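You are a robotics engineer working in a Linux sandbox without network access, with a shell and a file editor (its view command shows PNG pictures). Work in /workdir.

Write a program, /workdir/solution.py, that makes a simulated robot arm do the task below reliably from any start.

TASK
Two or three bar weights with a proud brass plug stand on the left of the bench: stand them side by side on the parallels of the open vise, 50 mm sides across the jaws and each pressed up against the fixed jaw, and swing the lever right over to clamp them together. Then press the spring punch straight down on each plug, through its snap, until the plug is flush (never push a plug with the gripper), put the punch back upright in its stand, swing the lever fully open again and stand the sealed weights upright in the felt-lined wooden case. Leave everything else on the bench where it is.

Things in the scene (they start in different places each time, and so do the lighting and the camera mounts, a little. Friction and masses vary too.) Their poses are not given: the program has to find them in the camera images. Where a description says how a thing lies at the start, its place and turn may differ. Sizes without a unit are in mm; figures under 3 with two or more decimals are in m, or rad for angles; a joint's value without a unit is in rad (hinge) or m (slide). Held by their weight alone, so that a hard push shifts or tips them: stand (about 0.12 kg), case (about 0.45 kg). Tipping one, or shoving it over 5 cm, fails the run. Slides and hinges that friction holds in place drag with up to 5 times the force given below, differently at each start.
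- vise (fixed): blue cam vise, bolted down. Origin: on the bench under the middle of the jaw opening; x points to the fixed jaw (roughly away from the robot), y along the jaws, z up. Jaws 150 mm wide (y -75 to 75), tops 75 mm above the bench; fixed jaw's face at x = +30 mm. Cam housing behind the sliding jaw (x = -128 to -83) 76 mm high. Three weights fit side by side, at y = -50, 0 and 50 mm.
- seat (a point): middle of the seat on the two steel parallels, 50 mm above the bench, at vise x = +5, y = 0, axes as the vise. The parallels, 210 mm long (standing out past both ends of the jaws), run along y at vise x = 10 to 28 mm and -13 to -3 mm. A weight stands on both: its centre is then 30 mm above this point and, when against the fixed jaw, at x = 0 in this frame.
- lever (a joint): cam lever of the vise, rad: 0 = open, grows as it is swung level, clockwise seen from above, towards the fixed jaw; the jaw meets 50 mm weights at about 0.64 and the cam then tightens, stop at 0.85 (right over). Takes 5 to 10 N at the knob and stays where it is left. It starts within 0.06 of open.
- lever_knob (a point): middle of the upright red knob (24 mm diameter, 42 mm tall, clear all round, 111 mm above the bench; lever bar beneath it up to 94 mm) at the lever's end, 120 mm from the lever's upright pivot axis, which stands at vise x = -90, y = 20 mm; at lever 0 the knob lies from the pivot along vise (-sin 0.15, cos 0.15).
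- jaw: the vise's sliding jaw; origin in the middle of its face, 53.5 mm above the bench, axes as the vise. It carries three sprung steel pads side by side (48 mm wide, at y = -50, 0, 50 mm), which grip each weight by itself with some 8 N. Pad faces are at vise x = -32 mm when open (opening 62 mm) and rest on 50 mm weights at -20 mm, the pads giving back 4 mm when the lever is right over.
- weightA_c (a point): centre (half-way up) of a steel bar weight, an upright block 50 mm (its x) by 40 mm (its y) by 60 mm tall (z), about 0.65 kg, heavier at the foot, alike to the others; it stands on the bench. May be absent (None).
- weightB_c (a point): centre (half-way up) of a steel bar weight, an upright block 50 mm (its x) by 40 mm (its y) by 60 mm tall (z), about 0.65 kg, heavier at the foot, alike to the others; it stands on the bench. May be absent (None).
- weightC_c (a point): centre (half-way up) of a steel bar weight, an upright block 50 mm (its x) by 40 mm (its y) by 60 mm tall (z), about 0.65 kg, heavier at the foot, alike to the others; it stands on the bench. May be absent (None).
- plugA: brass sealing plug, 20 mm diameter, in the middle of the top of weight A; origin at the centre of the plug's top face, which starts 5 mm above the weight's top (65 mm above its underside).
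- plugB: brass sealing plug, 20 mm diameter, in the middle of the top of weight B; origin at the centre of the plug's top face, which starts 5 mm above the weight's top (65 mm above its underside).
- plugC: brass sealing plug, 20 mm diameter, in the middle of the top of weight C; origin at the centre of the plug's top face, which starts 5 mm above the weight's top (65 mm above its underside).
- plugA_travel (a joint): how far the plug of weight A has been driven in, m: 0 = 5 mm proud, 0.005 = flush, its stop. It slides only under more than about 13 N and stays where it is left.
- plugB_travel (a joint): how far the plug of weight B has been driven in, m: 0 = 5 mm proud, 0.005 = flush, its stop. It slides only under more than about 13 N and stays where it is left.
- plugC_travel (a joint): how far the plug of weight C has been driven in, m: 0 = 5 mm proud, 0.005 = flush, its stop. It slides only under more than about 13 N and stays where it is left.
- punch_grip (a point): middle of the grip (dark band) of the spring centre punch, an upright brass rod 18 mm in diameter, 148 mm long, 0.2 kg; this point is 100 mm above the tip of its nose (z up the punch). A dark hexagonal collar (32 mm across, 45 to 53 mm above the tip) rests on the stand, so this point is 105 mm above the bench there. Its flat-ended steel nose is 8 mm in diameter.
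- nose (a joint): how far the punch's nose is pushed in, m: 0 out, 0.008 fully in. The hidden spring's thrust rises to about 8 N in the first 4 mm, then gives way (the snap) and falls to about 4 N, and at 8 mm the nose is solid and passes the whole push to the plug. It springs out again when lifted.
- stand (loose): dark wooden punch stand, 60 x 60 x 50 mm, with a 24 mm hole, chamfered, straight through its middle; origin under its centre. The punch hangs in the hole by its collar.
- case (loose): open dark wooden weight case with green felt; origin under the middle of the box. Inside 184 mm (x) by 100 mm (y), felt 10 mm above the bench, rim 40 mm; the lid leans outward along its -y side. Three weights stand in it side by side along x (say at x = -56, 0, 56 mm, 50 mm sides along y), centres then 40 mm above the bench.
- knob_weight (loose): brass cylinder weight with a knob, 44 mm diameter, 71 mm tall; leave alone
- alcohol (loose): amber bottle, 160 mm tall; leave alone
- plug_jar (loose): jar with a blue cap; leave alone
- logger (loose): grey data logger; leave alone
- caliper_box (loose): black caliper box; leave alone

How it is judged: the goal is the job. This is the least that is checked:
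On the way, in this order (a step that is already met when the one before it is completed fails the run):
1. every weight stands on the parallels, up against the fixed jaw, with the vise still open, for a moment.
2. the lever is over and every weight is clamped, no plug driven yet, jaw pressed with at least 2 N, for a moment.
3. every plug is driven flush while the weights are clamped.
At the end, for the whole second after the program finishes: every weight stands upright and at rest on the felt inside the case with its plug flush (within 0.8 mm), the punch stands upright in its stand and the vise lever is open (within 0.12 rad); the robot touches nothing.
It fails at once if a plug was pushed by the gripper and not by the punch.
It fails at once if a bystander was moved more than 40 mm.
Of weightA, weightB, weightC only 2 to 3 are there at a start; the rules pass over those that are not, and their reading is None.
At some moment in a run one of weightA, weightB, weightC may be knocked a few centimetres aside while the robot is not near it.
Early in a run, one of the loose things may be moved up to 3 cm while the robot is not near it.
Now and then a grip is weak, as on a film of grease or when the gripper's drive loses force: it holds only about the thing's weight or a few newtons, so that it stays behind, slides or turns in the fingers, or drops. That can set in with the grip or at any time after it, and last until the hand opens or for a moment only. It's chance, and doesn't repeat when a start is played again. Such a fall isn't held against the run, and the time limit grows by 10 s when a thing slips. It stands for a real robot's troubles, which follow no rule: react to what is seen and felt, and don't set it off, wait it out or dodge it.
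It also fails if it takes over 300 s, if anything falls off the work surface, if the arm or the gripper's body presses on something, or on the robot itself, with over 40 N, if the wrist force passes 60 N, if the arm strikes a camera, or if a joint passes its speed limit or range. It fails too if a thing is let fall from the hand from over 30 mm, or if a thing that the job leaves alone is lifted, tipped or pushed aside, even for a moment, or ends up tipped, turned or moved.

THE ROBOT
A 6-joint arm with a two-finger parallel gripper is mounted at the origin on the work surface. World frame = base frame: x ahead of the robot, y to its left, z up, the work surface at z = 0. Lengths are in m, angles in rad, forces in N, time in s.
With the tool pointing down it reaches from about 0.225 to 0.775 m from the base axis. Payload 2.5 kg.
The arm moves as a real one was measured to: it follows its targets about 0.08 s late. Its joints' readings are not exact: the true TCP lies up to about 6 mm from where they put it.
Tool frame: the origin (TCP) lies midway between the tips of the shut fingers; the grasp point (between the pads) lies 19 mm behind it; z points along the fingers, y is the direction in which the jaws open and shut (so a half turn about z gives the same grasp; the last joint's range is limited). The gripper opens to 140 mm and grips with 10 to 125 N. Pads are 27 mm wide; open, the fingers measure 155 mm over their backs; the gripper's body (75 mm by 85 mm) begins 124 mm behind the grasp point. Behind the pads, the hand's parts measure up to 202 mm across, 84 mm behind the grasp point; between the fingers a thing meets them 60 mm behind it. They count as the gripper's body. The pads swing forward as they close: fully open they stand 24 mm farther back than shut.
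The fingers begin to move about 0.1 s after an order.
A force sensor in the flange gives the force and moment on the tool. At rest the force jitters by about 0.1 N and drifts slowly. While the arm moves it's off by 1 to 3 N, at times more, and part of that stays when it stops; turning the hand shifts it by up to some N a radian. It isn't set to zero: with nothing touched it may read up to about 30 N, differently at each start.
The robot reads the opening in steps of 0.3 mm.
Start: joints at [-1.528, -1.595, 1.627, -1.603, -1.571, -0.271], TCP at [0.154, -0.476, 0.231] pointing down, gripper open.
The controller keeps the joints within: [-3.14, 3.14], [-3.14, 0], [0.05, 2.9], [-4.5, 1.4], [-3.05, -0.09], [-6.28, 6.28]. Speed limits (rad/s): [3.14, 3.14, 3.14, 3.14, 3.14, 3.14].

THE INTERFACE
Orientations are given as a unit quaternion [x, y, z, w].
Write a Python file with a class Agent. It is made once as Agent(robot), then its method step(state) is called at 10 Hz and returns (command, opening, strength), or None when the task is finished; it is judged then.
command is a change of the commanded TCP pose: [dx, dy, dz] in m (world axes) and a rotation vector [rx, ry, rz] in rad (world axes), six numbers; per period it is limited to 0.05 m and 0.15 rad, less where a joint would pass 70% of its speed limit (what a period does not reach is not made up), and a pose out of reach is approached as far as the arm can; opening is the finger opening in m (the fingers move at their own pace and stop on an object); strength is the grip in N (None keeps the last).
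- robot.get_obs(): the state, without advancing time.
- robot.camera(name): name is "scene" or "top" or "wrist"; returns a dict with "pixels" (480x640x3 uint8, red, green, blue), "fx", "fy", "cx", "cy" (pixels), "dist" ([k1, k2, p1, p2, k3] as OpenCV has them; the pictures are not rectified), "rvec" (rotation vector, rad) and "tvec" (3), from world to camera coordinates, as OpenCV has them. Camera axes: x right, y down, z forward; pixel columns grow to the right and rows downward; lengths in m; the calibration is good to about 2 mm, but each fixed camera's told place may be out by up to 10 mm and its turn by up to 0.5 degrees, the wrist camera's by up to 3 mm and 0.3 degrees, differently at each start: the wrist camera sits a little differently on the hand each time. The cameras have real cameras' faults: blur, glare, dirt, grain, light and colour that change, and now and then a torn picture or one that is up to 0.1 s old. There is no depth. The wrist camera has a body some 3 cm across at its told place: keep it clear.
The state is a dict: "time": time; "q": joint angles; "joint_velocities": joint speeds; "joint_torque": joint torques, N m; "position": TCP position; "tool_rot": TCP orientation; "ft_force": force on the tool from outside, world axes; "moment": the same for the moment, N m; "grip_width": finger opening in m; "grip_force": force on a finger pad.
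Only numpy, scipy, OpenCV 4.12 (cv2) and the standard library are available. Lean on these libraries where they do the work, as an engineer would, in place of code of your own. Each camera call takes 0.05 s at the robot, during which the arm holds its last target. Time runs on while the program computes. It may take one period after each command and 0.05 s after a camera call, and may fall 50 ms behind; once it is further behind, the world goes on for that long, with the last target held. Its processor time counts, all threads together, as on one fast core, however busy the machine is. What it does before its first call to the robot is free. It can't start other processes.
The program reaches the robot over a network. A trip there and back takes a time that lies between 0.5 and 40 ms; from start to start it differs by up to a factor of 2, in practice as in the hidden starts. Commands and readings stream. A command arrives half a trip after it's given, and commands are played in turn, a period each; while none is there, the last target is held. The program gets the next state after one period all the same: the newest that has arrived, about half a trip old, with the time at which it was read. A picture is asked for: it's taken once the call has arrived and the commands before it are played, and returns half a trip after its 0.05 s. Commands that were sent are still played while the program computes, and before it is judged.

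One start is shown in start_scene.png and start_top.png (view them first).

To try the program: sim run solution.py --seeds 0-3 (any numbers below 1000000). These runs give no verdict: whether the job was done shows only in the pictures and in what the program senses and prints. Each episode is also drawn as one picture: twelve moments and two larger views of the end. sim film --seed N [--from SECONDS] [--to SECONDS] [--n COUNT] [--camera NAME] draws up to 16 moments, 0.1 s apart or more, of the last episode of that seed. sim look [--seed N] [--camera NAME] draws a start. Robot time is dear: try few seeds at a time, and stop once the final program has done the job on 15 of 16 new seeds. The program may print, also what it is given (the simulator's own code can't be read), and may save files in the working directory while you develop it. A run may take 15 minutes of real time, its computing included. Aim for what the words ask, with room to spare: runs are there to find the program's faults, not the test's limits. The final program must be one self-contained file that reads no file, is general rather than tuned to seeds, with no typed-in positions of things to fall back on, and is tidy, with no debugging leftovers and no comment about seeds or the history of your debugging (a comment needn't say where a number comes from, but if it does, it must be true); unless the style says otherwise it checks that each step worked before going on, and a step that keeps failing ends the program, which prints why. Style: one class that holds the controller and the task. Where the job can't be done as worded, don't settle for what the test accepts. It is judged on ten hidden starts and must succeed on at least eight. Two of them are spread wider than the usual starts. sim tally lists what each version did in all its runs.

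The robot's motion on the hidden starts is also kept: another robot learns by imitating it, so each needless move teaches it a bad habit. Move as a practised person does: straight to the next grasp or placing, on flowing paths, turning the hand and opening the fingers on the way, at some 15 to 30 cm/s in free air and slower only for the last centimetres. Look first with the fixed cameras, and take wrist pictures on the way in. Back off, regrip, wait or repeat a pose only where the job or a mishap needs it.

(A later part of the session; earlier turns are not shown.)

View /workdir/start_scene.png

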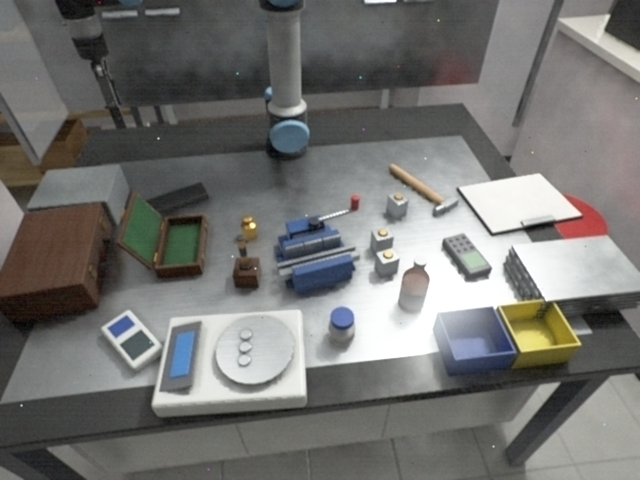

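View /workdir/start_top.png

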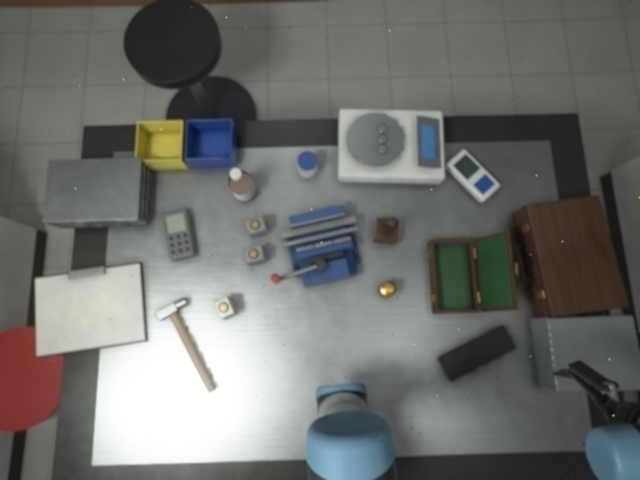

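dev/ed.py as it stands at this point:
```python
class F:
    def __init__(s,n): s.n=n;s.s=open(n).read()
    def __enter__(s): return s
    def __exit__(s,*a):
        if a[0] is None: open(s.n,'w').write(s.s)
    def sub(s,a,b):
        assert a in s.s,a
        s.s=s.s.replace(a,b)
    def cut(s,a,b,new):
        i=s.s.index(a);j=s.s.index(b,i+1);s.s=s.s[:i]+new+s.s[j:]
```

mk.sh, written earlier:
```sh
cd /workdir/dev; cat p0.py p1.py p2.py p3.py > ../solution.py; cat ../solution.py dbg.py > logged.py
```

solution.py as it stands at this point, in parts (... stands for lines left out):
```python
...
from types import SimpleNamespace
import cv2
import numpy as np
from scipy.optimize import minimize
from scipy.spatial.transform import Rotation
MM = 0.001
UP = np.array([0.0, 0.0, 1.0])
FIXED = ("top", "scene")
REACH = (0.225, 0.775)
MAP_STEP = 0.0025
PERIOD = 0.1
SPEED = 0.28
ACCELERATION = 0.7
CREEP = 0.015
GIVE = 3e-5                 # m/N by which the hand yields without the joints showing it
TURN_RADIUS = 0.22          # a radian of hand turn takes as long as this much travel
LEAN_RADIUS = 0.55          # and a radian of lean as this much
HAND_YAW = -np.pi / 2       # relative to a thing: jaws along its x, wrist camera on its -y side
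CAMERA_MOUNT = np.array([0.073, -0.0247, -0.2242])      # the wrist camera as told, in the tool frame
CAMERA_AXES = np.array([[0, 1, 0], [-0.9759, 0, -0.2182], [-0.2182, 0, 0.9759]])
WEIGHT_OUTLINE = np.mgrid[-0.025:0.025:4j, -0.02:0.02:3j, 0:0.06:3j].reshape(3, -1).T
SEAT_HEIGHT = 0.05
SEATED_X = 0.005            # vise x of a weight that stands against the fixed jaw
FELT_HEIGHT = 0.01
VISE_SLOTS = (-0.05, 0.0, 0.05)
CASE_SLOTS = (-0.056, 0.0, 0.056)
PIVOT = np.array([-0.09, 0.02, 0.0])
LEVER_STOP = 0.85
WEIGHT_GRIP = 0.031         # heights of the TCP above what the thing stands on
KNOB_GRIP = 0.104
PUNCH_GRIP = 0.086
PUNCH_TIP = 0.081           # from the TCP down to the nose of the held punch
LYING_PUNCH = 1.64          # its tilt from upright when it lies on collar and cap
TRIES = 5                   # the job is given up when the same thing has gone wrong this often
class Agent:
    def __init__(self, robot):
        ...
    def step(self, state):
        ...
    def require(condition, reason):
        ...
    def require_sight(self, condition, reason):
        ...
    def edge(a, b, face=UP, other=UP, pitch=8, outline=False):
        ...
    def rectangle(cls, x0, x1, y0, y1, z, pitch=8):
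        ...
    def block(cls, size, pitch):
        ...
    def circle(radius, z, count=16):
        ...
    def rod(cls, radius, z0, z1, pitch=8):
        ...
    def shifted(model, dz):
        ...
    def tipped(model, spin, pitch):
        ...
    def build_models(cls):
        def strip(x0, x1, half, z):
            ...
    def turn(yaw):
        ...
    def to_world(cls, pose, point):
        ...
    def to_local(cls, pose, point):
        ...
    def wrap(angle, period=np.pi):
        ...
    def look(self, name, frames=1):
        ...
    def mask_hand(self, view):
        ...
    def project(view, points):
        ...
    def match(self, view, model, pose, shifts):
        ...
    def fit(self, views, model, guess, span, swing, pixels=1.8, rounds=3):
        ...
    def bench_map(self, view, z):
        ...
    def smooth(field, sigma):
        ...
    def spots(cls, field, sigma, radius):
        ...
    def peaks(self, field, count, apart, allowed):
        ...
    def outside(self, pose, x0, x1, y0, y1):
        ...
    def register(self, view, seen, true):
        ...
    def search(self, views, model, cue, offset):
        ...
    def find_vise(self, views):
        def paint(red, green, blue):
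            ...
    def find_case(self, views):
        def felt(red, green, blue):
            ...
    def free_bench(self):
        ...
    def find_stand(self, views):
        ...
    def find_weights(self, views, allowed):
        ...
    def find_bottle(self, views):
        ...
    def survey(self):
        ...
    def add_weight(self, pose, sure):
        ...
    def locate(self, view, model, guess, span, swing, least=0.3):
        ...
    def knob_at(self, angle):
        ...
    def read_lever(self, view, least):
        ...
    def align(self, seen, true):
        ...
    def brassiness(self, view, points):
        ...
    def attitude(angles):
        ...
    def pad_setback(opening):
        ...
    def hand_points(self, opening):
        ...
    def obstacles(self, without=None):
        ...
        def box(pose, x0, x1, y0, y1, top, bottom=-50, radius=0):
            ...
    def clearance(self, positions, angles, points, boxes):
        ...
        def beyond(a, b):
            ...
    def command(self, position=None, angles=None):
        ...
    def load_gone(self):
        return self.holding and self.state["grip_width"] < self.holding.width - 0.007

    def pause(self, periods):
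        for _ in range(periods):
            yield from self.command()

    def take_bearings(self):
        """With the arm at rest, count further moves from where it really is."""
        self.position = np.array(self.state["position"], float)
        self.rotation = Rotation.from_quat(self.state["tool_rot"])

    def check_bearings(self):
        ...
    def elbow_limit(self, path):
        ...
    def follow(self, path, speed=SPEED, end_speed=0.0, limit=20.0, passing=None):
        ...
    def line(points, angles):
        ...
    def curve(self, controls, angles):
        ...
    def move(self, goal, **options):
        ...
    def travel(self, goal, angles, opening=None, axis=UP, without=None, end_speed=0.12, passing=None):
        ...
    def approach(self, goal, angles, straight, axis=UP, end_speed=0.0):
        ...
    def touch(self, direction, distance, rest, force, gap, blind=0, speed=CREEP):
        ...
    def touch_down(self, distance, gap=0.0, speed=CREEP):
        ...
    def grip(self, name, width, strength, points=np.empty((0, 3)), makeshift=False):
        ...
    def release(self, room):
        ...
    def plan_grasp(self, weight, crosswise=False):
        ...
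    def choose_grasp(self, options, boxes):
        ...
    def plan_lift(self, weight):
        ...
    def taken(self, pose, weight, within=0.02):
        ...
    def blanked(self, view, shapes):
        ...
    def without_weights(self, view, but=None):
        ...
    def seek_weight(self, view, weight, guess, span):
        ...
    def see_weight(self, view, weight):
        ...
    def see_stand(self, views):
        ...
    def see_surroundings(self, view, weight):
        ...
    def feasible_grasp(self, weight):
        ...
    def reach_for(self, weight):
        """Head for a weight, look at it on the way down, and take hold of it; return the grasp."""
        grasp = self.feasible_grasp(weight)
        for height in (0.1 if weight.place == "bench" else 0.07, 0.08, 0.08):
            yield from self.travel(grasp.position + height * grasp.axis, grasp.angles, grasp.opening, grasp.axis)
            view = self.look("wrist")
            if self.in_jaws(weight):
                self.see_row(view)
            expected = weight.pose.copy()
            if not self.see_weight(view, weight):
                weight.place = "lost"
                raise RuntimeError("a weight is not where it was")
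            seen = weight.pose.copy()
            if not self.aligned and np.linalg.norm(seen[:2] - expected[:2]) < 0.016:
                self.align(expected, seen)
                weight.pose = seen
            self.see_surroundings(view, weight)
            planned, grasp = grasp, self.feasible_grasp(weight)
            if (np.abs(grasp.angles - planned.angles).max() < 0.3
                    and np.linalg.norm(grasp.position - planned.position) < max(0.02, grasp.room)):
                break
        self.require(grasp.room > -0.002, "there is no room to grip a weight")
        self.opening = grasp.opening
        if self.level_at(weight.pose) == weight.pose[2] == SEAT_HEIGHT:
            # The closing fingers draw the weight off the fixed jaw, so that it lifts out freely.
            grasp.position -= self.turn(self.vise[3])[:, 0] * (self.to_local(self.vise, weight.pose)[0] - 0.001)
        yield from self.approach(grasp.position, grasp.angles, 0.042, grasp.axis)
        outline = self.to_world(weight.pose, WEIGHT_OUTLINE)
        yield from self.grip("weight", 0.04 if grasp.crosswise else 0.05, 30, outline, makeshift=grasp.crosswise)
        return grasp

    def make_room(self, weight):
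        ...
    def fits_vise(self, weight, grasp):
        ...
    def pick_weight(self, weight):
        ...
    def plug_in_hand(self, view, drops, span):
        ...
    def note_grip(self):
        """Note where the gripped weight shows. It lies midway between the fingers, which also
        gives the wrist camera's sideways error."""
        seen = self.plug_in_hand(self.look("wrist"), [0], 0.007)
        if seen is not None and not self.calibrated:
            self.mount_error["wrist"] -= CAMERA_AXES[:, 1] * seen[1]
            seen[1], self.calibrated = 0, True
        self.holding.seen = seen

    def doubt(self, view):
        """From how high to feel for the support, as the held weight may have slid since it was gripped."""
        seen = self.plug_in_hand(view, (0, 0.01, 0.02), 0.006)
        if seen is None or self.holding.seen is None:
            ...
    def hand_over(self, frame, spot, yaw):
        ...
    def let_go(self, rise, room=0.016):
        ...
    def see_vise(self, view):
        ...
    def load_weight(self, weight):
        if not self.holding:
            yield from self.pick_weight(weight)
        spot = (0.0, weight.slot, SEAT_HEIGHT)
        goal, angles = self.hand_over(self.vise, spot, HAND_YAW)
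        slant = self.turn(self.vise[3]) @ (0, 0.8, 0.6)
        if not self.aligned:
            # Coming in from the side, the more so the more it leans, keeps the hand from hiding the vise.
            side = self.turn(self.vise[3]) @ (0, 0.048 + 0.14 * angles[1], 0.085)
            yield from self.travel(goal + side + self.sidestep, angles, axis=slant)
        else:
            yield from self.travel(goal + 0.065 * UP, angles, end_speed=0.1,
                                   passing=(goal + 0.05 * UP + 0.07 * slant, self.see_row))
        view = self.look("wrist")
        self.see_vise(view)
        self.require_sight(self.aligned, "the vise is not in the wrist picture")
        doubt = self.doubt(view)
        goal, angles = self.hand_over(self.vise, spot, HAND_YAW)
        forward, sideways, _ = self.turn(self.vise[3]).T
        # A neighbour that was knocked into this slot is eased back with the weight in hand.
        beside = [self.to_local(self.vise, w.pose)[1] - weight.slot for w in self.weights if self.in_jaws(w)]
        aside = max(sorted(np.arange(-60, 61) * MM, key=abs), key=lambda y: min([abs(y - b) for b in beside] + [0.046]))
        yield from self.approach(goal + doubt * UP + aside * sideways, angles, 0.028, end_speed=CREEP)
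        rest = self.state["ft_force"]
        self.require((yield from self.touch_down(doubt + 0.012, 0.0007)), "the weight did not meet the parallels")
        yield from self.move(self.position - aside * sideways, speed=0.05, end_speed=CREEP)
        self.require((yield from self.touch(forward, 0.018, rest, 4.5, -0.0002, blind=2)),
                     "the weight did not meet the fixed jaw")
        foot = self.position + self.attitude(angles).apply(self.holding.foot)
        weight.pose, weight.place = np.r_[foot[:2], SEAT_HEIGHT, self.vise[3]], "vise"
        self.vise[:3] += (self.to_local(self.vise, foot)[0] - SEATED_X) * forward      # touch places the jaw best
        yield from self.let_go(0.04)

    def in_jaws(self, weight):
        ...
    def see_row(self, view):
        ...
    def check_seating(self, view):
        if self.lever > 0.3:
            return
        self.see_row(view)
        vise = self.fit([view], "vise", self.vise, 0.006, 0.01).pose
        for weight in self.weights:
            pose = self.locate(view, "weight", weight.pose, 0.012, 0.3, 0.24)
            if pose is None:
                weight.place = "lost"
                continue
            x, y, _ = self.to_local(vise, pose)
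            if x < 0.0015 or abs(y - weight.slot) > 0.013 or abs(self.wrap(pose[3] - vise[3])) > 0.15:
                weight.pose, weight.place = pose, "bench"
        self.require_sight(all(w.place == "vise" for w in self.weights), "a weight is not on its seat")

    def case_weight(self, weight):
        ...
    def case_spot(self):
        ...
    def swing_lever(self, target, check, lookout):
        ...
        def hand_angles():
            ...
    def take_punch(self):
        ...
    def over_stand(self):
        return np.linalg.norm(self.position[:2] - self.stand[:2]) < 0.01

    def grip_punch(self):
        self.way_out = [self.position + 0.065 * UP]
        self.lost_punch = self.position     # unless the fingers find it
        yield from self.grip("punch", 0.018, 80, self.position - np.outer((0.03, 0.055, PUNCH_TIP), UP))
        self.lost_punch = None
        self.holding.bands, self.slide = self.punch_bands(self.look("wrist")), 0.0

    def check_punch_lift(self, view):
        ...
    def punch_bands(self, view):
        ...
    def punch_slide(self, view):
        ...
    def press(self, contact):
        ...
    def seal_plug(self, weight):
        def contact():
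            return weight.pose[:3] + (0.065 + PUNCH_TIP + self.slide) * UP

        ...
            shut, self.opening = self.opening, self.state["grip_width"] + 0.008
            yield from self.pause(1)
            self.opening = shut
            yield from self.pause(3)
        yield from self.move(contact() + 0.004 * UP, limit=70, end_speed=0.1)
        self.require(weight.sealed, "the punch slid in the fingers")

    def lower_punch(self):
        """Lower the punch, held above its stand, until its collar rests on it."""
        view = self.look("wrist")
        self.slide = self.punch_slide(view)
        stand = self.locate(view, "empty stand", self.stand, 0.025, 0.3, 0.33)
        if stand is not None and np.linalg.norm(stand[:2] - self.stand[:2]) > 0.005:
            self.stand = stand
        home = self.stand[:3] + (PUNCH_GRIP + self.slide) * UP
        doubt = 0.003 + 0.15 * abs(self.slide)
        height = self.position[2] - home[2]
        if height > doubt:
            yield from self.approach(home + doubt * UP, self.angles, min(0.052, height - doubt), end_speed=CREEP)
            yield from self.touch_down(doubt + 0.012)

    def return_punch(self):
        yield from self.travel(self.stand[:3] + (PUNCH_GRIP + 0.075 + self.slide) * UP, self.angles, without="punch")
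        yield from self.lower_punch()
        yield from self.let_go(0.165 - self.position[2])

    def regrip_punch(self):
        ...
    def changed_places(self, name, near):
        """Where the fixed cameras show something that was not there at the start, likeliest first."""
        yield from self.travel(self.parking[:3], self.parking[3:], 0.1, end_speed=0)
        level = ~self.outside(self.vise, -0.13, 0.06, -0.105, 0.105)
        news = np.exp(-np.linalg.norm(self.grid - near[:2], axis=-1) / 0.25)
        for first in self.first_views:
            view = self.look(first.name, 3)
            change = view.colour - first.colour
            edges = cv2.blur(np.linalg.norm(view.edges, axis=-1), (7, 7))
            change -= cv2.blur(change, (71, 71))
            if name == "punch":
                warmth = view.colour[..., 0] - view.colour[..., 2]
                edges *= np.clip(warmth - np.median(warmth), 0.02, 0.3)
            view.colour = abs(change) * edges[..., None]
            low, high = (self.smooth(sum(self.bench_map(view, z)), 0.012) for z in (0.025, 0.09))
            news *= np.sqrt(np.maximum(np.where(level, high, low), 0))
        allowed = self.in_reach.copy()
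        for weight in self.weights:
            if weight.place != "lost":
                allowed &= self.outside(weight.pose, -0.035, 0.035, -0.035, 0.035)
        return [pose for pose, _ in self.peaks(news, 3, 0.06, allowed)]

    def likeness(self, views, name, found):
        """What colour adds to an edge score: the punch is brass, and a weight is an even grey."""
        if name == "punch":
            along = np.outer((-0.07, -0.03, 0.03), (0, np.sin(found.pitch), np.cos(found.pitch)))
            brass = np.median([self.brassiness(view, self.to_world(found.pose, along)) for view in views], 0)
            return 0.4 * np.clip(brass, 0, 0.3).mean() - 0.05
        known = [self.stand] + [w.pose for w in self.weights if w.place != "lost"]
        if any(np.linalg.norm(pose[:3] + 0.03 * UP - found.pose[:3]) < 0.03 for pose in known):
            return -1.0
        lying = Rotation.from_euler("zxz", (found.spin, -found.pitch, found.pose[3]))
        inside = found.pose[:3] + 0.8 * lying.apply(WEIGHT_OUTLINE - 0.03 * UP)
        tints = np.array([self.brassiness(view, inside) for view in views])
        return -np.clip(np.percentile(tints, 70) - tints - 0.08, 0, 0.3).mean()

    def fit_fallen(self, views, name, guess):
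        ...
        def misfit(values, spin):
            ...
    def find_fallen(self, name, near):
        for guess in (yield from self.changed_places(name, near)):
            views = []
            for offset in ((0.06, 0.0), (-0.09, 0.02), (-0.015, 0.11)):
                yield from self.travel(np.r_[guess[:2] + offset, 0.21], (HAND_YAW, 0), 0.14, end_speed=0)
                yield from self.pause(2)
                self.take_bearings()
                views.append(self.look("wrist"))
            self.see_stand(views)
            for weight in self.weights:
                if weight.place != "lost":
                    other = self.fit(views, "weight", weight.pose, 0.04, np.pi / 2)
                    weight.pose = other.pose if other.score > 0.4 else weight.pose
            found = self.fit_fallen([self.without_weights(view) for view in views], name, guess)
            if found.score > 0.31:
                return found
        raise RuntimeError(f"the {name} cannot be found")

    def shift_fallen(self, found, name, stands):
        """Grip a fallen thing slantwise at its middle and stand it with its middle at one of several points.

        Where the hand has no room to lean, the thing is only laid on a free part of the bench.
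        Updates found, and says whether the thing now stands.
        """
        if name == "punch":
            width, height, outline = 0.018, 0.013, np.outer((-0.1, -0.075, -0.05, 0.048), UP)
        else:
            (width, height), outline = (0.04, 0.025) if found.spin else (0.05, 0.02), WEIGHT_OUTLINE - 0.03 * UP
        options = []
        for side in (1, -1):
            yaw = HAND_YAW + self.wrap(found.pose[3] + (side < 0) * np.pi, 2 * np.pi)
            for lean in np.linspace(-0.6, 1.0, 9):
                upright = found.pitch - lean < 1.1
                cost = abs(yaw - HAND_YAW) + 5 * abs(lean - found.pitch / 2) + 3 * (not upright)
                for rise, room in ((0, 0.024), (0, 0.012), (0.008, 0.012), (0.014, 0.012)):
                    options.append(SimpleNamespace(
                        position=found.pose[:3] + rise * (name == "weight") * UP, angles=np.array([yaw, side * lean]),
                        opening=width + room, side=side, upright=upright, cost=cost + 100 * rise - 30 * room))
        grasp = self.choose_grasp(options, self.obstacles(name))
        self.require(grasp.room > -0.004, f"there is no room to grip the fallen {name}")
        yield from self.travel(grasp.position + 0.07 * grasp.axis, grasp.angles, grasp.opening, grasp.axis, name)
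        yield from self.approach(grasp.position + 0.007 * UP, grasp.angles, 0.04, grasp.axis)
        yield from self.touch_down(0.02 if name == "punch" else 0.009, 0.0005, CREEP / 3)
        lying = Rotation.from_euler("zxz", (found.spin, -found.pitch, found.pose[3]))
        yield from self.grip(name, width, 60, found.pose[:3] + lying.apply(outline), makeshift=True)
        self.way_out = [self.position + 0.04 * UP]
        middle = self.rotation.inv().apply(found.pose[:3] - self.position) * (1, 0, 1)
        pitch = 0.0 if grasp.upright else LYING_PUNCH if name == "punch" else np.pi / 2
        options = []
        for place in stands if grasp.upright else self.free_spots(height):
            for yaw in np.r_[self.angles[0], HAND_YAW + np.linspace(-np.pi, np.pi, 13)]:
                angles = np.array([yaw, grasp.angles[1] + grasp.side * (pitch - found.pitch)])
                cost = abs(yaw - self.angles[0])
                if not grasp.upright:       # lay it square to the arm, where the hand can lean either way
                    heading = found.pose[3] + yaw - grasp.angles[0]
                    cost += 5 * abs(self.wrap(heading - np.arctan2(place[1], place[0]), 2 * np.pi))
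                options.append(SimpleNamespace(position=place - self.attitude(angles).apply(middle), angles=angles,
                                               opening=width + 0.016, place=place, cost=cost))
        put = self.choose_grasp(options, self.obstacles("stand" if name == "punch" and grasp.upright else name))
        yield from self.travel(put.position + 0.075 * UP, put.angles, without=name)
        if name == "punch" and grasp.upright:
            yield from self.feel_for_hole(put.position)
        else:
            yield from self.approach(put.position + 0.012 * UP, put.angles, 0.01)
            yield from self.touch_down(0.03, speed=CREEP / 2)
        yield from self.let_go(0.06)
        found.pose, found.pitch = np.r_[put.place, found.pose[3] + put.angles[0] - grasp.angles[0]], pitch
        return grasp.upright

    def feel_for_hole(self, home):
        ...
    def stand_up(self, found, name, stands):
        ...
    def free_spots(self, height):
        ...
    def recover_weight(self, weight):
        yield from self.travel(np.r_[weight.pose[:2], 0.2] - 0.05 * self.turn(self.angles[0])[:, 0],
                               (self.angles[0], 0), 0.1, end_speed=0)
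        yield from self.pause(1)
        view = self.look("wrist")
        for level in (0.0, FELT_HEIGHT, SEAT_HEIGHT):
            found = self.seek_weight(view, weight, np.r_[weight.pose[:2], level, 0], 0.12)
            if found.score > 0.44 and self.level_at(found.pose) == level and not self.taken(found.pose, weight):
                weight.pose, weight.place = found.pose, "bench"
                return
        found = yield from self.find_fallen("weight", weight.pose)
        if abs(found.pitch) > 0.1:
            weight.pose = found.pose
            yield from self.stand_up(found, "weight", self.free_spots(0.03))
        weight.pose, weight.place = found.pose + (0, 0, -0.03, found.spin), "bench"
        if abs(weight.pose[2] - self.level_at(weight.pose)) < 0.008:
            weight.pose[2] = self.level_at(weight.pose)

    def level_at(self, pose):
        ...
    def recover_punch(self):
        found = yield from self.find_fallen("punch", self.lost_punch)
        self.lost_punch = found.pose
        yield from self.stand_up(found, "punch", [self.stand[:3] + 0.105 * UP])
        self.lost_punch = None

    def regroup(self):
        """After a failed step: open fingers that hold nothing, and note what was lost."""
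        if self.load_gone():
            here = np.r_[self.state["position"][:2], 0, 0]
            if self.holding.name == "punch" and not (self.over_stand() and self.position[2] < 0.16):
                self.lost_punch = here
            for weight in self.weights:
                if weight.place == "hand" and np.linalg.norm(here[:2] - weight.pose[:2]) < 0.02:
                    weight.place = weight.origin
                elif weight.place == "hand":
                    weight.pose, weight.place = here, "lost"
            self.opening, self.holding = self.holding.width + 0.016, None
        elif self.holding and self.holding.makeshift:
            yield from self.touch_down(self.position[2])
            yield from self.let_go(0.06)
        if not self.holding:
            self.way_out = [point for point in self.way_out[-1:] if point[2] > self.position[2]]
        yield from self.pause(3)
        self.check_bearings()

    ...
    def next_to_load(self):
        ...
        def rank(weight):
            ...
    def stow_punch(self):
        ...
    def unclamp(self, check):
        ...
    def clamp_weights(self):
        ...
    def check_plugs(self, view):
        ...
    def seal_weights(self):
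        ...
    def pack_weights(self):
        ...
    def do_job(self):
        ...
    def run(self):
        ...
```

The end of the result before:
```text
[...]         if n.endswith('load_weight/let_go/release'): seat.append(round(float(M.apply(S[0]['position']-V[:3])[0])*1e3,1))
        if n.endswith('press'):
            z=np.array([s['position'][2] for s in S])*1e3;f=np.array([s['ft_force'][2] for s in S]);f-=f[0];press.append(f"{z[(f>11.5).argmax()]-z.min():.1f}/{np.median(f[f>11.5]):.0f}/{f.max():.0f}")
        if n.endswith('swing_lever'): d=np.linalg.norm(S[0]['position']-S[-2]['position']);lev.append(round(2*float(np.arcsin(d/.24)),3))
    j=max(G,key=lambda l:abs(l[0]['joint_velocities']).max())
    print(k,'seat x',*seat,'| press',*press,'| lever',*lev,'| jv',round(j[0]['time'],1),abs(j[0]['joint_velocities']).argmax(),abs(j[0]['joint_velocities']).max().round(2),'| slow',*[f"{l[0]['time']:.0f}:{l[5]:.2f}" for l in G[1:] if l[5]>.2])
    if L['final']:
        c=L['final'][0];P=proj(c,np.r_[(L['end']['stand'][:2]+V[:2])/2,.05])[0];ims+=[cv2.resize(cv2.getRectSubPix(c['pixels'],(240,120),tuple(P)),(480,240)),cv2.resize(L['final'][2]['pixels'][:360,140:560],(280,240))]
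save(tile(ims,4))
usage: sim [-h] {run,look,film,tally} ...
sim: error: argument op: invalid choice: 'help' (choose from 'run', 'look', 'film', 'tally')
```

```bash
cd /workdir/dev && cat > knock.py <<'E'

Logged = Agent
class Agent(Logged):
    """Development only: tips the last weight off the end of the parallels, then forgets having done so."""
    staged = False
    def case_weight(s, w):
        if not s.staged and w is s.weights[-1]:
            yield from s.pick_weight(w); s.staged = True
            side = s.turn(s.vise[3])[:, 1]
            yield from s.move(s.position + .003 * UP)
            yield from s.move(s.position + .064 * side)
            yield from s.let_go(.06, .03); yield from s.pause(4); w.place = 'vise'
            yield from s.travel(s.to_world(s.vise, (0, -.1, .24)), s.angles, end_speed=0); print('staged', s.state['time'])
        yield from super().case_weight(w)
    def changed_places(s, *a):
        r = yield from super().changed_places(*a); s.ev('places', len(s.L['pics']), r, [(w.place, w.pose) for w in s.weights]); return r
    n = 0
    def regroup(s):
        s.n += s.staged
        if s.n > 2: raise ValueError('enough')
        yield from super().regroup()
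E
echo 'cat logged.py knock.py > knocking.py' >> mk.sh; sh mk.sh; cd ..; sim run dev/knocking.py --seeds 210; f=$(ls -t data/run*.txt|head -1); echo $f; awk '$1>64' $f | cut -c1-420; for f in data/run[345]?.txt; do grep -B1 "wrist plug" $f | grep -A1 grasp | grep "wrist plug" | sed 's/.*plug \(....\).*\] \[/\1 /' | awk '{printf "%s:%.0f ", $1, sqrt($2*$2+$3*$3)}'; done
```

```text
seed 210: stopped at 173.47 s: the program stopped with an error, or used up its computing time (173.47 s, 31.79 s of it while the program computed)
  peaks (forces smoothed over 0.04 s; joint_speed as a share of its limit): {'wrist_N': 27.42, 'joint_speed': 0.5}
  printed:
    Traceback (most recent call last):
      File "/workdir/dev/knocking.py", line 1551, in step
        s.L['pics'] = s.L['pics'][:90]; pickle.dump(s.L, f); f.close()
                                        ~~~~~~~~~~~^^^^^^^^
    OSError: [Errno 27] File too large
    run file 54
    61.6 s: a weight is not where it was
    79.2 s: the fingers did not close on the weight
    95.3 s: the fingers did not close on the weight
    112.9 s: the fingers did not close on the weight
    136.2 s: the weight cannot be found
    156.2 s: the fingers did not close on the weight
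    173.3 s: the fingers did not close on the weight
    Stopped: the fingers did not close on the weight, 5 times
seed 210 drawn, picture: /workdir/pics/film_130_210.png
1 run
data/run54.txt
65.9 places 42 [array([ 0.39, -0.36,  0.  ,  0.  ]), array([ 0.445 , -0.3875,  0.    ,  0.    ]), array([ 0.4375, -0.3175,  0.    ,  0.    ])] [('case', array([ 0.4249, -0.3548,  0.01  ,  1.7098])), ('case', array([ 0.4842, -0.3476,  0.01  ,  1.6897])), ('lost', array([0.5727, 0.0394, 0.05  , 0.0507]))]
70.6 fit 44 wrist empty stand 0.23 0.39 [ 0.4325 -0.1721  0.      0.4185] [ -2.3   0.    0.  -20.1]
70.6 fit 44 wrist weight 0.62 1.00 [ 0.4257 -0.3524  0.01    1.716 ] [0.8 2.4 0.  6.2]
70.6 fit 44 wrist weight 0.60 1.00 [ 0.4844 -0.3454  0.01    1.6897] [0.2 2.2 0.  0. ]
70.6 fallen 44 [ 0.39 -0.36  0.    0.  ] namespace(pose=array([ 0.4207, -0.3426,  0.0701,  0.1299]), score=np.float64(0.33867766326836946), share=np.float64(0.9817351598173515), spin=0, pitch=np.float64(1.2310666322058244)) 3.6711943830000004
70.6 choice namespace(position=array([ 0.4207, -0.3426,  0.0841]), angles=array([-1.4409,  0.4   ]), opening=0.062, side=1, upright=np.True_, cost=np.float64(3.254630387452329), axis=array([-0.0504,  0.3861,  0.9211]), room=np.float32(0.007903077))
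81.2 fit 45 wrist weight 0.18 1.00 [ 0.4213 -0.392   0.      1.2391] [   4.1    0.2    0.  1239.1]
81.2 fit 45 wrist weight 0.18 1.00 [ 0.4218 -0.3917  0.01    1.264 ] [   4.    -0.6    0.  1264. ]
81.2 fit 45 wrist weight 0.20 0.68 [ 0.4382 -0.2302  0.05   -1.1728] [    5.1     3.8     0.  -1172.8]
83.0 places 52 [array([ 0.39  , -0.3525,  0.    ,  0.    ]), array([ 0.445, -0.385,  0.   ,  0.   ]), array([ 0.4375, -0.315 ,  0.    ,  0.    ])] [('case', array([ 0.4257, -0.3524,  0.01  ,  1.716 ])), ('case', array([ 0.4844, -0.3454,  0.01  ,  1.6897])), ('lost', array([ 0.4207, -0.3426,  0.0701,  0.1299]))]
87.8 fit 54 wrist empty stand 0.25 0.44 [ 0.4328 -0.1723  0.      0.4486] [-2.1 -0.2  0.  10. ]
87.8 fit 54 wrist weight 0.61 1.00 [ 0.4259 -0.3522  0.01    1.716 ] [0.2 0.2 0.  0. ]
87.8 fit 54 wrist weight 0.59 1.00 [ 0.4846 -0.3454  0.01    1.6897] [0.2 0.  0.  0. ]
87.8 fallen 54 [ 0.39   -0.3525  0.      0.    ] namespace(pose=array([ 0.4202, -0.3411,  0.0714,  0.0848]), score=np.float64(0.35387379975473476), share=np.float64(1.0), spin=0, pitch=np.float64(1.2481337784347022)) 3.783452404
87.8 choice namespace(position=array([ 0.4202, -0.3411,  0.0854]), angles=array([-1.486,  0.4  ]), opening=0.062, side=1, upright=np.True_, cost=np.float64(2.794120025553093), axis=array([-0.033 ,  0.388 ,  0.9211]), room=np.float32(0.008975142))
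97.3 fit 55 wrist weight 0.19 1.00 [ 0.4226 -0.3919  0.      1.2877] [   4.1   -0.6    0.  1287.7]
97.3 fit 55 wrist weight 0.17 1.00 [ 0.4225 -0.3908  0.01    1.2876] [   4.     0.     0.  1287.6]
97.3 fit 55 wrist weight 0.26 0.68 [ 0.4292 -0.221   0.05   -1.1518] [    4.1     0.2     0.  -1151.8]
99.1 places 62 [array([ 0.39  , -0.3525,  0.    ,  0.    ]), array([ 0.445, -0.385,  0.   ,  0.   ]), array([ 0.4375, -0.315 ,  0.    ,  0.    ])] [('case', array([ 0.4259, -0.3522,  0.01  ,  1.716 ])), ('case', array([ 0.4846, -0.3454,  0.01  ,  1.6897])), ('lost', array([ 0.4202, -0.3411,  0.0714,  0.0848]))]
103.8 fit 64 wrist empty stand 0.25 0.44 [ 0.433  -0.1723  0.      0.4536] [-1.9 -0.2  0.  15. ]
103.8 fit 64 wrist weight 0.61 1.00 [ 0.4259 -0.3522  0.01    1.716 ] [0. 0. 0. 0.]
103.8 fit 64 wrist weight 0.59 1.00 [ 0.4848 -0.3454  0.01    1.6897] [0.2 0.  0.  0. ]
103.8 fallen 64 [ 0.39   -0.3525  0.      0.    ] namespace(pose=array([ 0.4201, -0.3416,  0.0726,  0.0872]), score=np.float64(0.35758335414112935), share=np.float64(1.0), spin=0, pitch=np.float64(1.2498890133525937)) 3.655158962
103.8 choice namespace(position=array([ 0.4201, -0.3416,  0.0866]), angles=array([-1.4836,  0.6   ]), opening=0.062, side=1, upright=np.True_, cost=np.float64(2.275162273334016), axis=array([-0.0492,  0.5625,  0.8253]), room=np.float32(0.00787044))
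115.3 fit 65 wrist weight 0.18 0.75 [ 0.4375 -0.2304  0.05   -1.2364] [    5.5     3.1     0.  -1236.4]
117.0 places 72 [array([ 0.39  , -0.3525,  0.    ,  0.    ]), array([ 0.445, -0.385,  0.   ,  0.   ]), array([ 0.4375, -0.315 ,  0.    ,  0.    ])] [('case', array([ 0.4259, -0.3522,  0.01  ,  1.716 ])), ('case', array([ 0.4848, -0.3454,  0.01  ,  1.6897])), ('lost', array([ 0.4201, -0.3416,  0.0726,  0.0872]))]
121.7 fit 74 wrist empty stand 0.25 0.43 [ 0.4325 -0.1719  0.      0.4486] [-2.3  0.2  0.  10. ]
121.7 fit 74 wrist weight 0.61 1.00 [ 0.4259 -0.3524  0.01    1.716 ] [ 0.  -0.2  0.   0. ]
121.7 fit 74 wrist weight 0.59 1.00 [ 0.4848 -0.3454  0.01    1.6959] [0.  0.  0.  6.2]
121.7 fallen 74 [ 0.39   -0.3525  0.      0.    ] namespace(pose=array([ 0.4157, -0.343 ,  0.0767,  0.0845]), score=np.float64(0.28903338199240775), share=np.float64(1.0), spin=1.5707963267948966, pitch=np.float64(1.2493764995883352)) 3.6394011289999995
129.2 fit 77 wrist empty stand 0.27 0.40 [ 0.4314 -0.1734  0.      0.4181] [ -3.5  -1.3   0.  -20.5]
129.2 fit 77 wrist weight 0.60 1.00 [ 0.4251 -0.353   0.01    1.7098] [-0.8 -0.6  0.  -6.1]
129.2 fit 77 wrist weight 0.58 0.94 [ 0.4842 -0.3458  0.01    1.7143] [-0.6 -0.4  0.  18.4]
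129.2 fallen 77 [ 0.445 -0.385  0.     0.   ] namespace(pose=array([ 0.4208, -0.3979,  0.0324,  1.6654]), score=np.float64(0.26655774287131007), share=np.float64(1.0), spin=1.5707963267948966, pitch=np.float64(1.3778311181765717)) 3.5787459949999985
136.2 fit 80 wrist empty stand 0.42 0.76 [ 0.433  -0.1731  0.      0.4142] [ -1.9  -1.    0.  -24.4]
136.2 fit 80 wrist weight 0.57 1.00 [ 0.4269 -0.3528  0.01    1.7098] [1.8 0.2 0.  0. ]
136.2 fit 80 wrist weight 0.59 1.00 [ 0.486  -0.346   0.01    1.7143] [ 1.8 -0.2  0.   0. ]
136.2 fallen 80 [ 0.4375 -0.315   0.      0.    ] namespace(pose=array([ 0.4277, -0.3376,  0.0702,  0.0952]), score=np.float64(0.3099900327853329), share=np.float64(1.0), spin=1.5707963267948966, pitch=np.float64(1.3270686164367973)) 3.9476186859999984
140.8 fit 81 wrist weight 0.18 1.00 [ 0.4234 -0.3908  0.01    1.3164] [   5.     0.6    0.  1316.4]
142.6 places 88 [array([ 0.3925, -0.36  ,  0.    ,  0.    ]), array([ 0.45 , -0.385,  0.   ,  0.   ]), array([ 0.4425, -0.315 ,  0.    ,  0.    ])] [('case', array([ 0.4269, -0.3528,  0.01  ,  1.7098])), ('case', array([ 0.486 , -0.346 ,  0.01  ,  1.7143])), ('lost', array([ 0.4201, -0.3416,  0.0726,  0.0872]))]
147.3 fit 90 wrist empty stand 0.24 0.40 [ 0.4324 -0.1718  0.      0.4242] [-0.6  1.3  0.  10. ]
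147.3 fit 90 wrist weight 0.62 1.00 [ 0.4257 -0.3524  0.01    1.7098] [-1.2  0.4  0.   0. ]
147.3 fit 90 wrist weight 0.60 1.00 [ 0.4844 -0.3452  0.01    1.6831] [ -1.6   0.8   0.  -31.3]
147.3 fallen 90 [ 0.3925 -0.36    0.      0.    ] namespace(pose=array([ 0.4207, -0.3418,  0.071 ,  0.092 ]), score=np.float64(0.37817264116097565), share=np.float64(0.9726027397260274), spin=0, pitch=np.float64(1.2294849946235538)) 4.513572790000005
147.3 choice namespace(position=array([ 0.4207, -0.3418,  0.085 ]), angles=array([-1.4788,  0.4   ]), opening=0.062, side=1, upright=np.True_, cost=np.float64(2.9485204819027637), axis=array([-0.0358,  0.3878,  0.9211]), room=np.float32(0.008481404))
158.2 fit 91 wrist weight 0.16 1.00 [ 0.4226 -0.3917  0.01    1.2697] [   4.2   -0.8    0.  1269.7]
159.9 places 98 [array([ 0.39  , -0.3525,  0.    ,  0.    ]), array([ 0.44  , -0.3875,  0.    ,  0.    ]), array([ 0.44 , -0.315,  0.   ,  0.   ])] [('case', array([ 0.4257, -0.3524,  0.01  ,  1.7098])), ('case', array([ 0.4844, -0.3452,  0.01  ,  1.6831])), ('lost', array([ 0.4207, -0.3418,  0.071 ,  0.092 ]))]
164.6 fit 100 wrist empty stand 0.24 0.43 [ 0.433  -0.1716  0.      0.4592] [ 0.   1.5  0.  44.9]
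164.6 fit 100 wrist weight 0.60 1.00 [ 0.4259 -0.3524  0.01    1.716 ] [0.2 0.  0.  6.2]
164.6 fit 100 wrist weight 0.59 1.00 [ 0.4848 -0.3454  0.01    1.6893] [ 0.4 -0.2  0.   6.2]
164.6 fallen 100 [ 0.39   -0.3525  0.      0.    ] namespace(pose=array([ 0.4202, -0.3413,  0.0723,  0.0882]), score=np.float64(0.35785175031561356), share=np.float64(1.0), spin=0, pitch=np.float64(1.2491933978079026)) 4.611219091000002
164.6 choice namespace(position=array([ 0.4202, -0.3413,  0.0863]), angles=array([-1.4826,  0.6   ]), opening=0.062, side=1, upright=np.True_, cost=np.float64(2.429078942604998), axis=array([-0.0497,  0.5624,  0.8253]), room=np.float32(0.0075691883))
0.13:30 0.53:1 0.06:35 0.72:1 0.15:34 0.68:0 0.75:1 0.73:1 0.72:1 0.05:35 0.81:1 0.13:42 0.74:1 0.15:44 0.78:2 0.74:1 0.71:1 0.70:1 0.69:1 0.82:0 0.84:0 0.84:0 0.85:1 0.59:2 0.58:2 0.68:1 0.67:0 0.49:3 0.28:1 0.77:1 0.78:1 0.77:0 0.76:1 0.73:1 0.79:1 0.78:1 0.49:3 0.50:1 0.58:0 0.56:0 0.60:2 0.58:2 0.67:1 0.60:0 0.56:1 0.65:0 0.77:0 0.77:1 0.78:0 0.74:0 0.76:0 0.74:1 0.71:2 0.73:0 0.68:0 0.73:0 0.71:1 0.70:1 0.51:3 0.58:1 0.56:0 0.59:0 0.57:1 0.58:1 0.75:1 0.75:1 0.75:1 0.70:1 0.81:1 0.80:1 0.81:1 0.82:1 0.81:3 0.82:1 0.81:0 0.81:0 0.82:0 0.80:0 0.75:1 0.78:1 0.72:2 0.79:1 0.77:1 0.73:1 0.75:1 0.77:0 0.75:0 0.74:0 0.77:0 0.80:1 0.76:1 0.81:1 0.77:0 0.81:1 0.77:0 0.79:0 0.79:1 0.78:1 0.78:1 0.81:0 0.77:0 0.64:1 0.54:1 0.64:0 0.75:1 0.76:1 0.79:1 0.76:0 0.75:0 0.80:2 0.71:1 0.78:2 0.79:2 0.84:0 0.85:0 0.81:0 0.79:2 0.77:0 0.78:1 0.84:0 0.82:1 0.82:1 0.78:1 0.80:0 0.80:2 0.77:1 0.77:1 0.76:1 0.84:1 0.83:1 0.84:1 0.80:2 0.77:1 0.77:1 0.83:1 0.83:1
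```

```bash
cd /workdir/dev && cp ../solution.py v_prev.py && cat > e.py <<'E'
from ed import F
with F('dbg.py') as f:
    f.sub("s.L['pics'] = s.L['pics'][:90]; pickle.dump(s.L, f)", "P = s.L['pics']; pickle.dump({**s.L, 'pics': [p if i < 6 or i > len(P) - 54 else None for i, p in enumerate(P)]}, f)")
with F('knock.py') as f:
    f.sub("s.n += s.staged","s.n += 1"); f.sub("s.n > 2","s.n > 3")
with F('p2.py') as f:
    f.sub('''    def take_bearings(self):''','''    def look_for(self, model, pose):
        """A wrist picture of a thing that should not have moved. If it seems to have, the picture may be
        an old one, and another is taken at rest."""
        view = self.look("wrist")
        seen = self.locate(view, model, pose, 0.02, 0.02)
        if seen is None or np.linalg.norm(seen[:2] - pose[:2]) < 0.0055:
            return view
        yield from self.pause(2)
        return self.look("wrist")

    def take_bearings(self):''')
with F('p3.py') as f:
    f.sub('''        view = self.look("wrist")
        self.see_vise(view)
''','''        self.see_vise(view)
''')
    f.sub('''angles, axis=slant)
''','''angles, axis=slant)
            view = self.look("wrist")
''')
    f.sub('''0.07 * slant, self.see_row))
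''','''0.07 * slant, self.see_row))
            view = yield from self.look_for("vise", self.vise)
''')
    f.sub('''[0], 0.007)''','''[0], 0.01)''')
    f.sub('''            seen[1], self.calibrated = 0, True
''','''            seen[1], self.calibrated = 0, True
        if seen is not None:
            foot = (seen - self.rotation.inv().apply(0.06 * UP)) * (1, 0, 1)
            if np.linalg.norm(foot - self.holding.foot) > 0.003:
                self.holding.points += foot - self.holding.foot
                self.holding.foot = foot
''')
    f.sub("self.stand[:2]) < 0.01\n","self.stand[:2]) < 0.016\n")
    f.sub('''        self.holding.bands, self.slide = self.punch_bands(self.look("wrist")), 0.0
''','''        view = self.look("wrist")
        self.holding.bands, self.slide = self.punch_bands(view), 0.0
        # Seen at rest, the stand shows where across the pads the punch is held.
        stand = self.locate(view, "empty stand", self.stand, 0.012, 0.1, 0.33)
        self.stand = self.stand if stand is None else stand
        across = self.turn(self.angles[0])[:, 0]
        self.holding.aside = (self.position - self.stand[:3]) @ across * across
''')
    f.sub("return weight.pose[:3] + (0.065 + PUNCH_TIP","return weight.pose[:3] + self.holding.aside + (0.065 + PUNCH_TIP")
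    f.sub('''        view = self.look("wrist")
        self.slide = self.punch_slide(view)
        stand =''','''        view = yield from self.look_for("empty stand", self.stand)
        self.slide = self.punch_slide(view)
        stand =''')
    f.sub("self.stand[:2]) > 0.005:","self.stand[:2]) > 0.006:")
    f.sub('''        home = self.stand[:3] + (PUNCH_GRIP + self.slide) * UP
''','''        home = self.punch_home()
''')
    f.sub('''    def lower_punch(self):''','''    def punch_home(self):
        return self.stand[:3] + self.holding.aside + (PUNCH_GRIP + self.slide) * UP

    def lower_punch(self):''')
    f.sub("self.stand[:3] + (PUNCH_GRIP + 0.075 + self.slide) * UP","self.punch_home() + 0.075 * UP")
    # search
    f.sub("axis=-1) / 0.25)","axis=-1) / (0.25 if name == \"punch\" else 0.12))")
    f.sub('''            change = view.colour - first.colour
            edges = cv2.blur(np.linalg.norm(view.edges, axis=-1), (7, 7))
''','''            view = self.blanked(view, [self.to_world(w.pose, 1.4 * WEIGHT_OUTLINE - 0.012 * UP) for w in known])
            change = view.colour - first.colour
            change = np.clip(change - np.median(change[::8, ::8], (0, 1)), -0.5, 0.5)
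            edges = cv2.blur(np.linalg.norm(view.edges, axis=-1), (7, 7))
''')
    f.sub('''        for first in self.first_views:
            view = self.look(first''','''        known = [w for w in self.weights if w.place != "lost"]
        for first in self.first_views:
            view = self.look(first''')
    f.sub('''        for weight in self.weights:
            if weight.place != "lost":
                allowed &=''','''        for weight in known:
            allowed &=''')
    f.cut('''        known = [self.stand] +''','''        tints =''','''        lying = Rotation.from_euler("zxz", (found.spin, -found.pitch, found.pose[3]))
        inside = found.pose[:3] + 0.8 * lying.apply(WEIGHT_OUTLINE - 0.03 * UP)
        for pose in [self.stand] + [w.pose for w in self.weights if w.place != "lost"]:
            if (abs(self.to_local(pose, inside)) < (0.023, 0.018, 0.056)).all(1).any():
                return -1.0
''')
    f.sub('''                    weight.pose = other.pose if other.score > 0.4 else weight.pose
''','''                    if other.score > 0.4 and not self.taken(other.pose, weight):
                        weight.pose = other.pose
''')
    f.sub('''            weight.pose = found.pose
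            yield from self.stand_up''','''            yield from self.stand_up''')
    f.sub('''                elif weight.place == "hand":
''','''                elif weight.place in ("hand", "lost") and self.holding.name == "weight":
''')
E
python3 e.py && sh mk.sh && awk 'length>120' ../solution.py; cd ..; sim run dev/logged.py --seeds 214; sim run dev/knocking.py --seeds 210,212; for f in $(ls -t data/run*.txt|head -3); do echo $f; grep -E "stand|places|fallen|choice" $f | cut -c1-330; done
```

```text
seed 214: ran (53.69 s, 0.74 s of it while the program computed)
  peaks (forces smoothed over 0.04 s; joint_speed as a share of its limit): {'wrist_N': 26.09, 'joint_speed': 0.41}
  printed:
    run file 55
    Done: 2 weights sealed and in the case.
seed 214 drawn, picture: /workdir/pics/film_131_214.png
1 run
seed 210: ran (165.37 s, 8.87 s of it while the program computed)
  peaks (forces smoothed over 0.04 s; joint_speed as a share of its limit): {'wrist_N': 27.23, 'joint_speed': 0.51}
  printed:
    run file 57
    61.6 s: a weight is not where it was
    staged 93.3917
    95.1 s: a weight is not where it was
    130.0 s: a weight is not where it was
    Done: 3 weights sealed and in the case.
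seed 212: ran (100.04 s, 10.06 s of it while the program computed)
  peaks (forces smoothed over 0.04 s; joint_speed as a share of its limit): {'wrist_N': 25.23, 'joint_speed': 0.52}
  printed:
    run file 56
    staged 53.1917
    55.9 s: a weight is not where it was
    Done: 2 weights sealed and in the case.
seed 210 drawn, picture: /workdir/pics/film_133_210.png
seed 212 drawn, picture: /workdir/pics/film_133_212.png
2 run
data/run57.txt
28.9 fit 19 wrist stand 0.50 1.00 [ 0.4354 -0.1729  0.      0.427 ] [ -2.4  -2.6   0.  -23.2]
30.2 fit 20 wrist empty stand 0.48 0.66 [ 0.4341 -0.1712  0.      0.4305] [-1.3  1.6  0.   3.5]
40.3 fit 25 wrist empty stand 0.54 0.81 [ 0.4348 -0.1722  0.      0.4349] [ 0.7 -0.9  0.   4.4]
40.3 fit 25 wrist empty stand 0.54 0.81 [ 0.4348 -0.1722  0.      0.4349] [ 0.7 -0.9  0.   4.4]
65.9 places 42 [array([0.575, 0.125, 0.   , 0.   ]), array([0.5575, 0.1825, 0.    , 0.    ]), array([0.62 , 0.165, 0.   , 0.   ])] [('case', array([ 0.4248, -0.3549,  0.01  ,  1.7134])), ('case', array([ 0.4844, -0.3476,  0.01  ,  1.6911])), ('lost', array([0.5724, 0.0397, 0.05  , 0.0507]))]
72.2 fallen 44 [0.575 0.125 0.    0.   ] namespace(pose=array([0.5776, 0.1564, 0.0197, 3.1102]), score=np.float64(0.42730141365522517), share=np.float64(0.9908675799086758), spin=0, pitch=np.float64(1.5231033257493498)) 1.1596389720000007
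72.2 choice namespace(position=array([0.5776, 0.1564, 0.0197]), angles=array([-1.6022, -0.6   ]), opening=0.07400000000000001, side=-1, upright=np.True_, cost=np.float64(0.11917576255060691), axis=array([-0.0177, -0.5644,  0.8253]), room=np.float32(0.02533497))
79.5 choice namespace(position=array([0.4088, 0.173 , 0.0299]), angles=array([-1.6022,  0.9231]), opening=0.066, place=array([0.4088, 0.175 , 0.03  ]), cost=np.float64(0.0), axis=array([0.0251, 0.7971, 0.6033]), room=np.float32(0.038486004))
99.7 places 55 [array([0.3875, 0.2325, 0.    , 0.    ]), array([0.445, 0.215, 0.   , 0.   ]), array([0.395 , 0.1725, 0.    , 0.    ])] [('case', array([ 0.4248, -0.3549,  0.01  ,  1.7134])), ('case', array([ 0.4844, -0.3476,  0.01  ,  1.6911])), ('lost', array([0.4119, 0.1797, 0.    , 3.1525]))]
106.0 fallen 57 [0.3875 0.2325 0.     0.    ] namespace(pose=array([ 0.4098,  0.244 ,  0.0248, -1.5093]), score=np.float64(0.29122396146870094), share=np.float64(1.0), spin=1.5707963267948966, pitch=np.float64(0.04446801850704496)) 1.1557699669999995
111.8 fallen 60 [0.445 0.215 0.    0.   ] namespace(pose=array([0.4156, 0.2421, 0.0333, 1.5673]), score=np.float64(0.3251289172943548), share=np.float64(1.0), spin=1.5707963267948966, pitch=np.float64(1.5402767422815056)) 1.3437663109999995
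111.8 choice namespace(position=array([0.4156, 0.2421, 0.0333]), angles=array([-0.0035,  0.8   ]), opening=0.064, side=1, upright=np.True_, cost=np.float64(0.9965601707893332), axis=array([-0.7174,  0.0025,  0.6967]), room=np.float32(0.084283926))
119.2 choice namespace(position=array([0.3889, 0.2818, 0.0299]), angles=array([-0.0035, -0.7403]), opening=0.056, place=array([0.3909, 0.2818, 0.03  ]), cost=np.float64(0.0), axis=array([ 0.6745, -0.0024,  0.7383]), room=np.float32(0.06909347))
134.9 places 69 [array([0.38, 0.28, 0.  , 0.  ]), array([0.4325, 0.25  , 0.    , 0.    ]), array([0.335, 0.32 , 0.   , 0.   ])] [('case', array([ 0.4248, -0.3549,  0.01  ,  1.7134])), ('case', array([ 0.4844, -0.3476,  0.01  ,  1.6911])), ('lost', array([0.3909, 0.2818, 0.    , 3.138 ]))]
141.3 fallen 71 [0.38 0.28 0.   0.  ] namespace(pose=array([0.393 , 0.2845, 0.02  , 1.6221]), score=np.float64(0.4192935202717131), share=np.float64(1.0), spin=1.5707963267948966, pitch=np.float64(1.523839388190247)) 1.19593302
141.3 choice namespace(position=array([0.393 , 0.2845, 0.02  ]), angles=array([-3.0903, -0.8   ]), opening=0.064, side=-1, upright=np.True_, cost=np.float64(0.9898794605866339), axis=array([-0.7164, -0.0368,  0.6967]), room=np.float32(0.1280528))
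147.9 choice namespace(position=array([0.3889, 0.2817, 0.0299]), angles=array([-3.0903,  0.7238]), opening=0.056, place=array([0.3909, 0.2818, 0.03  ]), cost=np.float64(0.0), axis=array([0.6614, 0.034 , 0.7493]), room=np.float32(0.07366082))
data/run56.txt
24.2 fit 15 wrist stand 0.56 1.00 [ 0.4318 -0.1807  0.      0.1094] [-1.2 -3.4  0.  58. ]
25.4 fit 16 wrist empty stand 0.63 0.66 [ 0.4316 -0.1803  0.      0.092 ] [ -0.1   0.4   0.  -17.4]
33.5 fit 20 wrist empty stand 0.68 0.77 [ 0.4318 -0.1803  0.      0.1139] [ 0.2  0.   0.  21.9]
33.5 fit 20 wrist empty stand 0.68 0.77 [ 0.4318 -0.1803  0.      0.1139] [ 0.2  0.   0.  21.9]
60.4 places 37 [array([0.6   , 0.1325, 0.    , 0.    ]), array([0.655 , 0.1075, 0.    , 0.    ]), array([0.64  , 0.1775, 0.    , 0.    ])] [('case', array([ 0.392 , -0.3263,  0.01  ,  1.5019])), ('lost', array([ 0.6608,  0.0748,  0.05  , -1.4078]))]
66.8 fallen 39 [0.6    0.1325 0.     0.    ] namespace(pose=array([0.5928, 0.1737, 0.0229, 2.9248]), score=np.float64(0.39339764442894526), share=np.float64(0.9908675799086758), spin=0, pitch=np.float64(1.6258572279737655)) 8.061930495999999
66.8 choice namespace(position=array([0.5928, 0.1737, 0.0309]), angles=array([-1.7876, -0.6   ]), opening=0.062, side=-1, upright=np.True_, cost=np.float64(4.476979890935953), axis=array([-0.1215, -0.5514,  0.8253]), room=np.float32(0.0052231406))
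80.6 choice namespace(position=array([0.4757, 0.2143, 0.0297]), angles=array([-1.5708,  1.0259]), opening=0.066, place=array([0.4757, 0.2083, 0.03  ]), cost=np.float64(0.216787151735792), axis=array([-0.    ,  0.8552,  0.5184]), room=np.float32(0.045528326))
data/run55.txt
21.0 fit 15 wrist stand 0.43 1.00 [ 0.5565 -0.2209  0.      0.458 ] [-1.8 -5.   0.  46.4]
22.5 fit 16 wrist empty stand 0.45 0.67 [ 0.5565 -0.2218  0.      0.4336] [  0.   -0.9   0.  -24.4]
30.4 fit 20 wrist empty stand 0.46 0.80 [ 0.5565 -0.2194  0.      0.4205] [  0.    2.4   0.  -13.1]
30.4 fit 20 wrist empty stand 0.46 0.80 [ 0.5565 -0.2194  0.      0.4205] [  0.    2.4   0.  -13.1]
```

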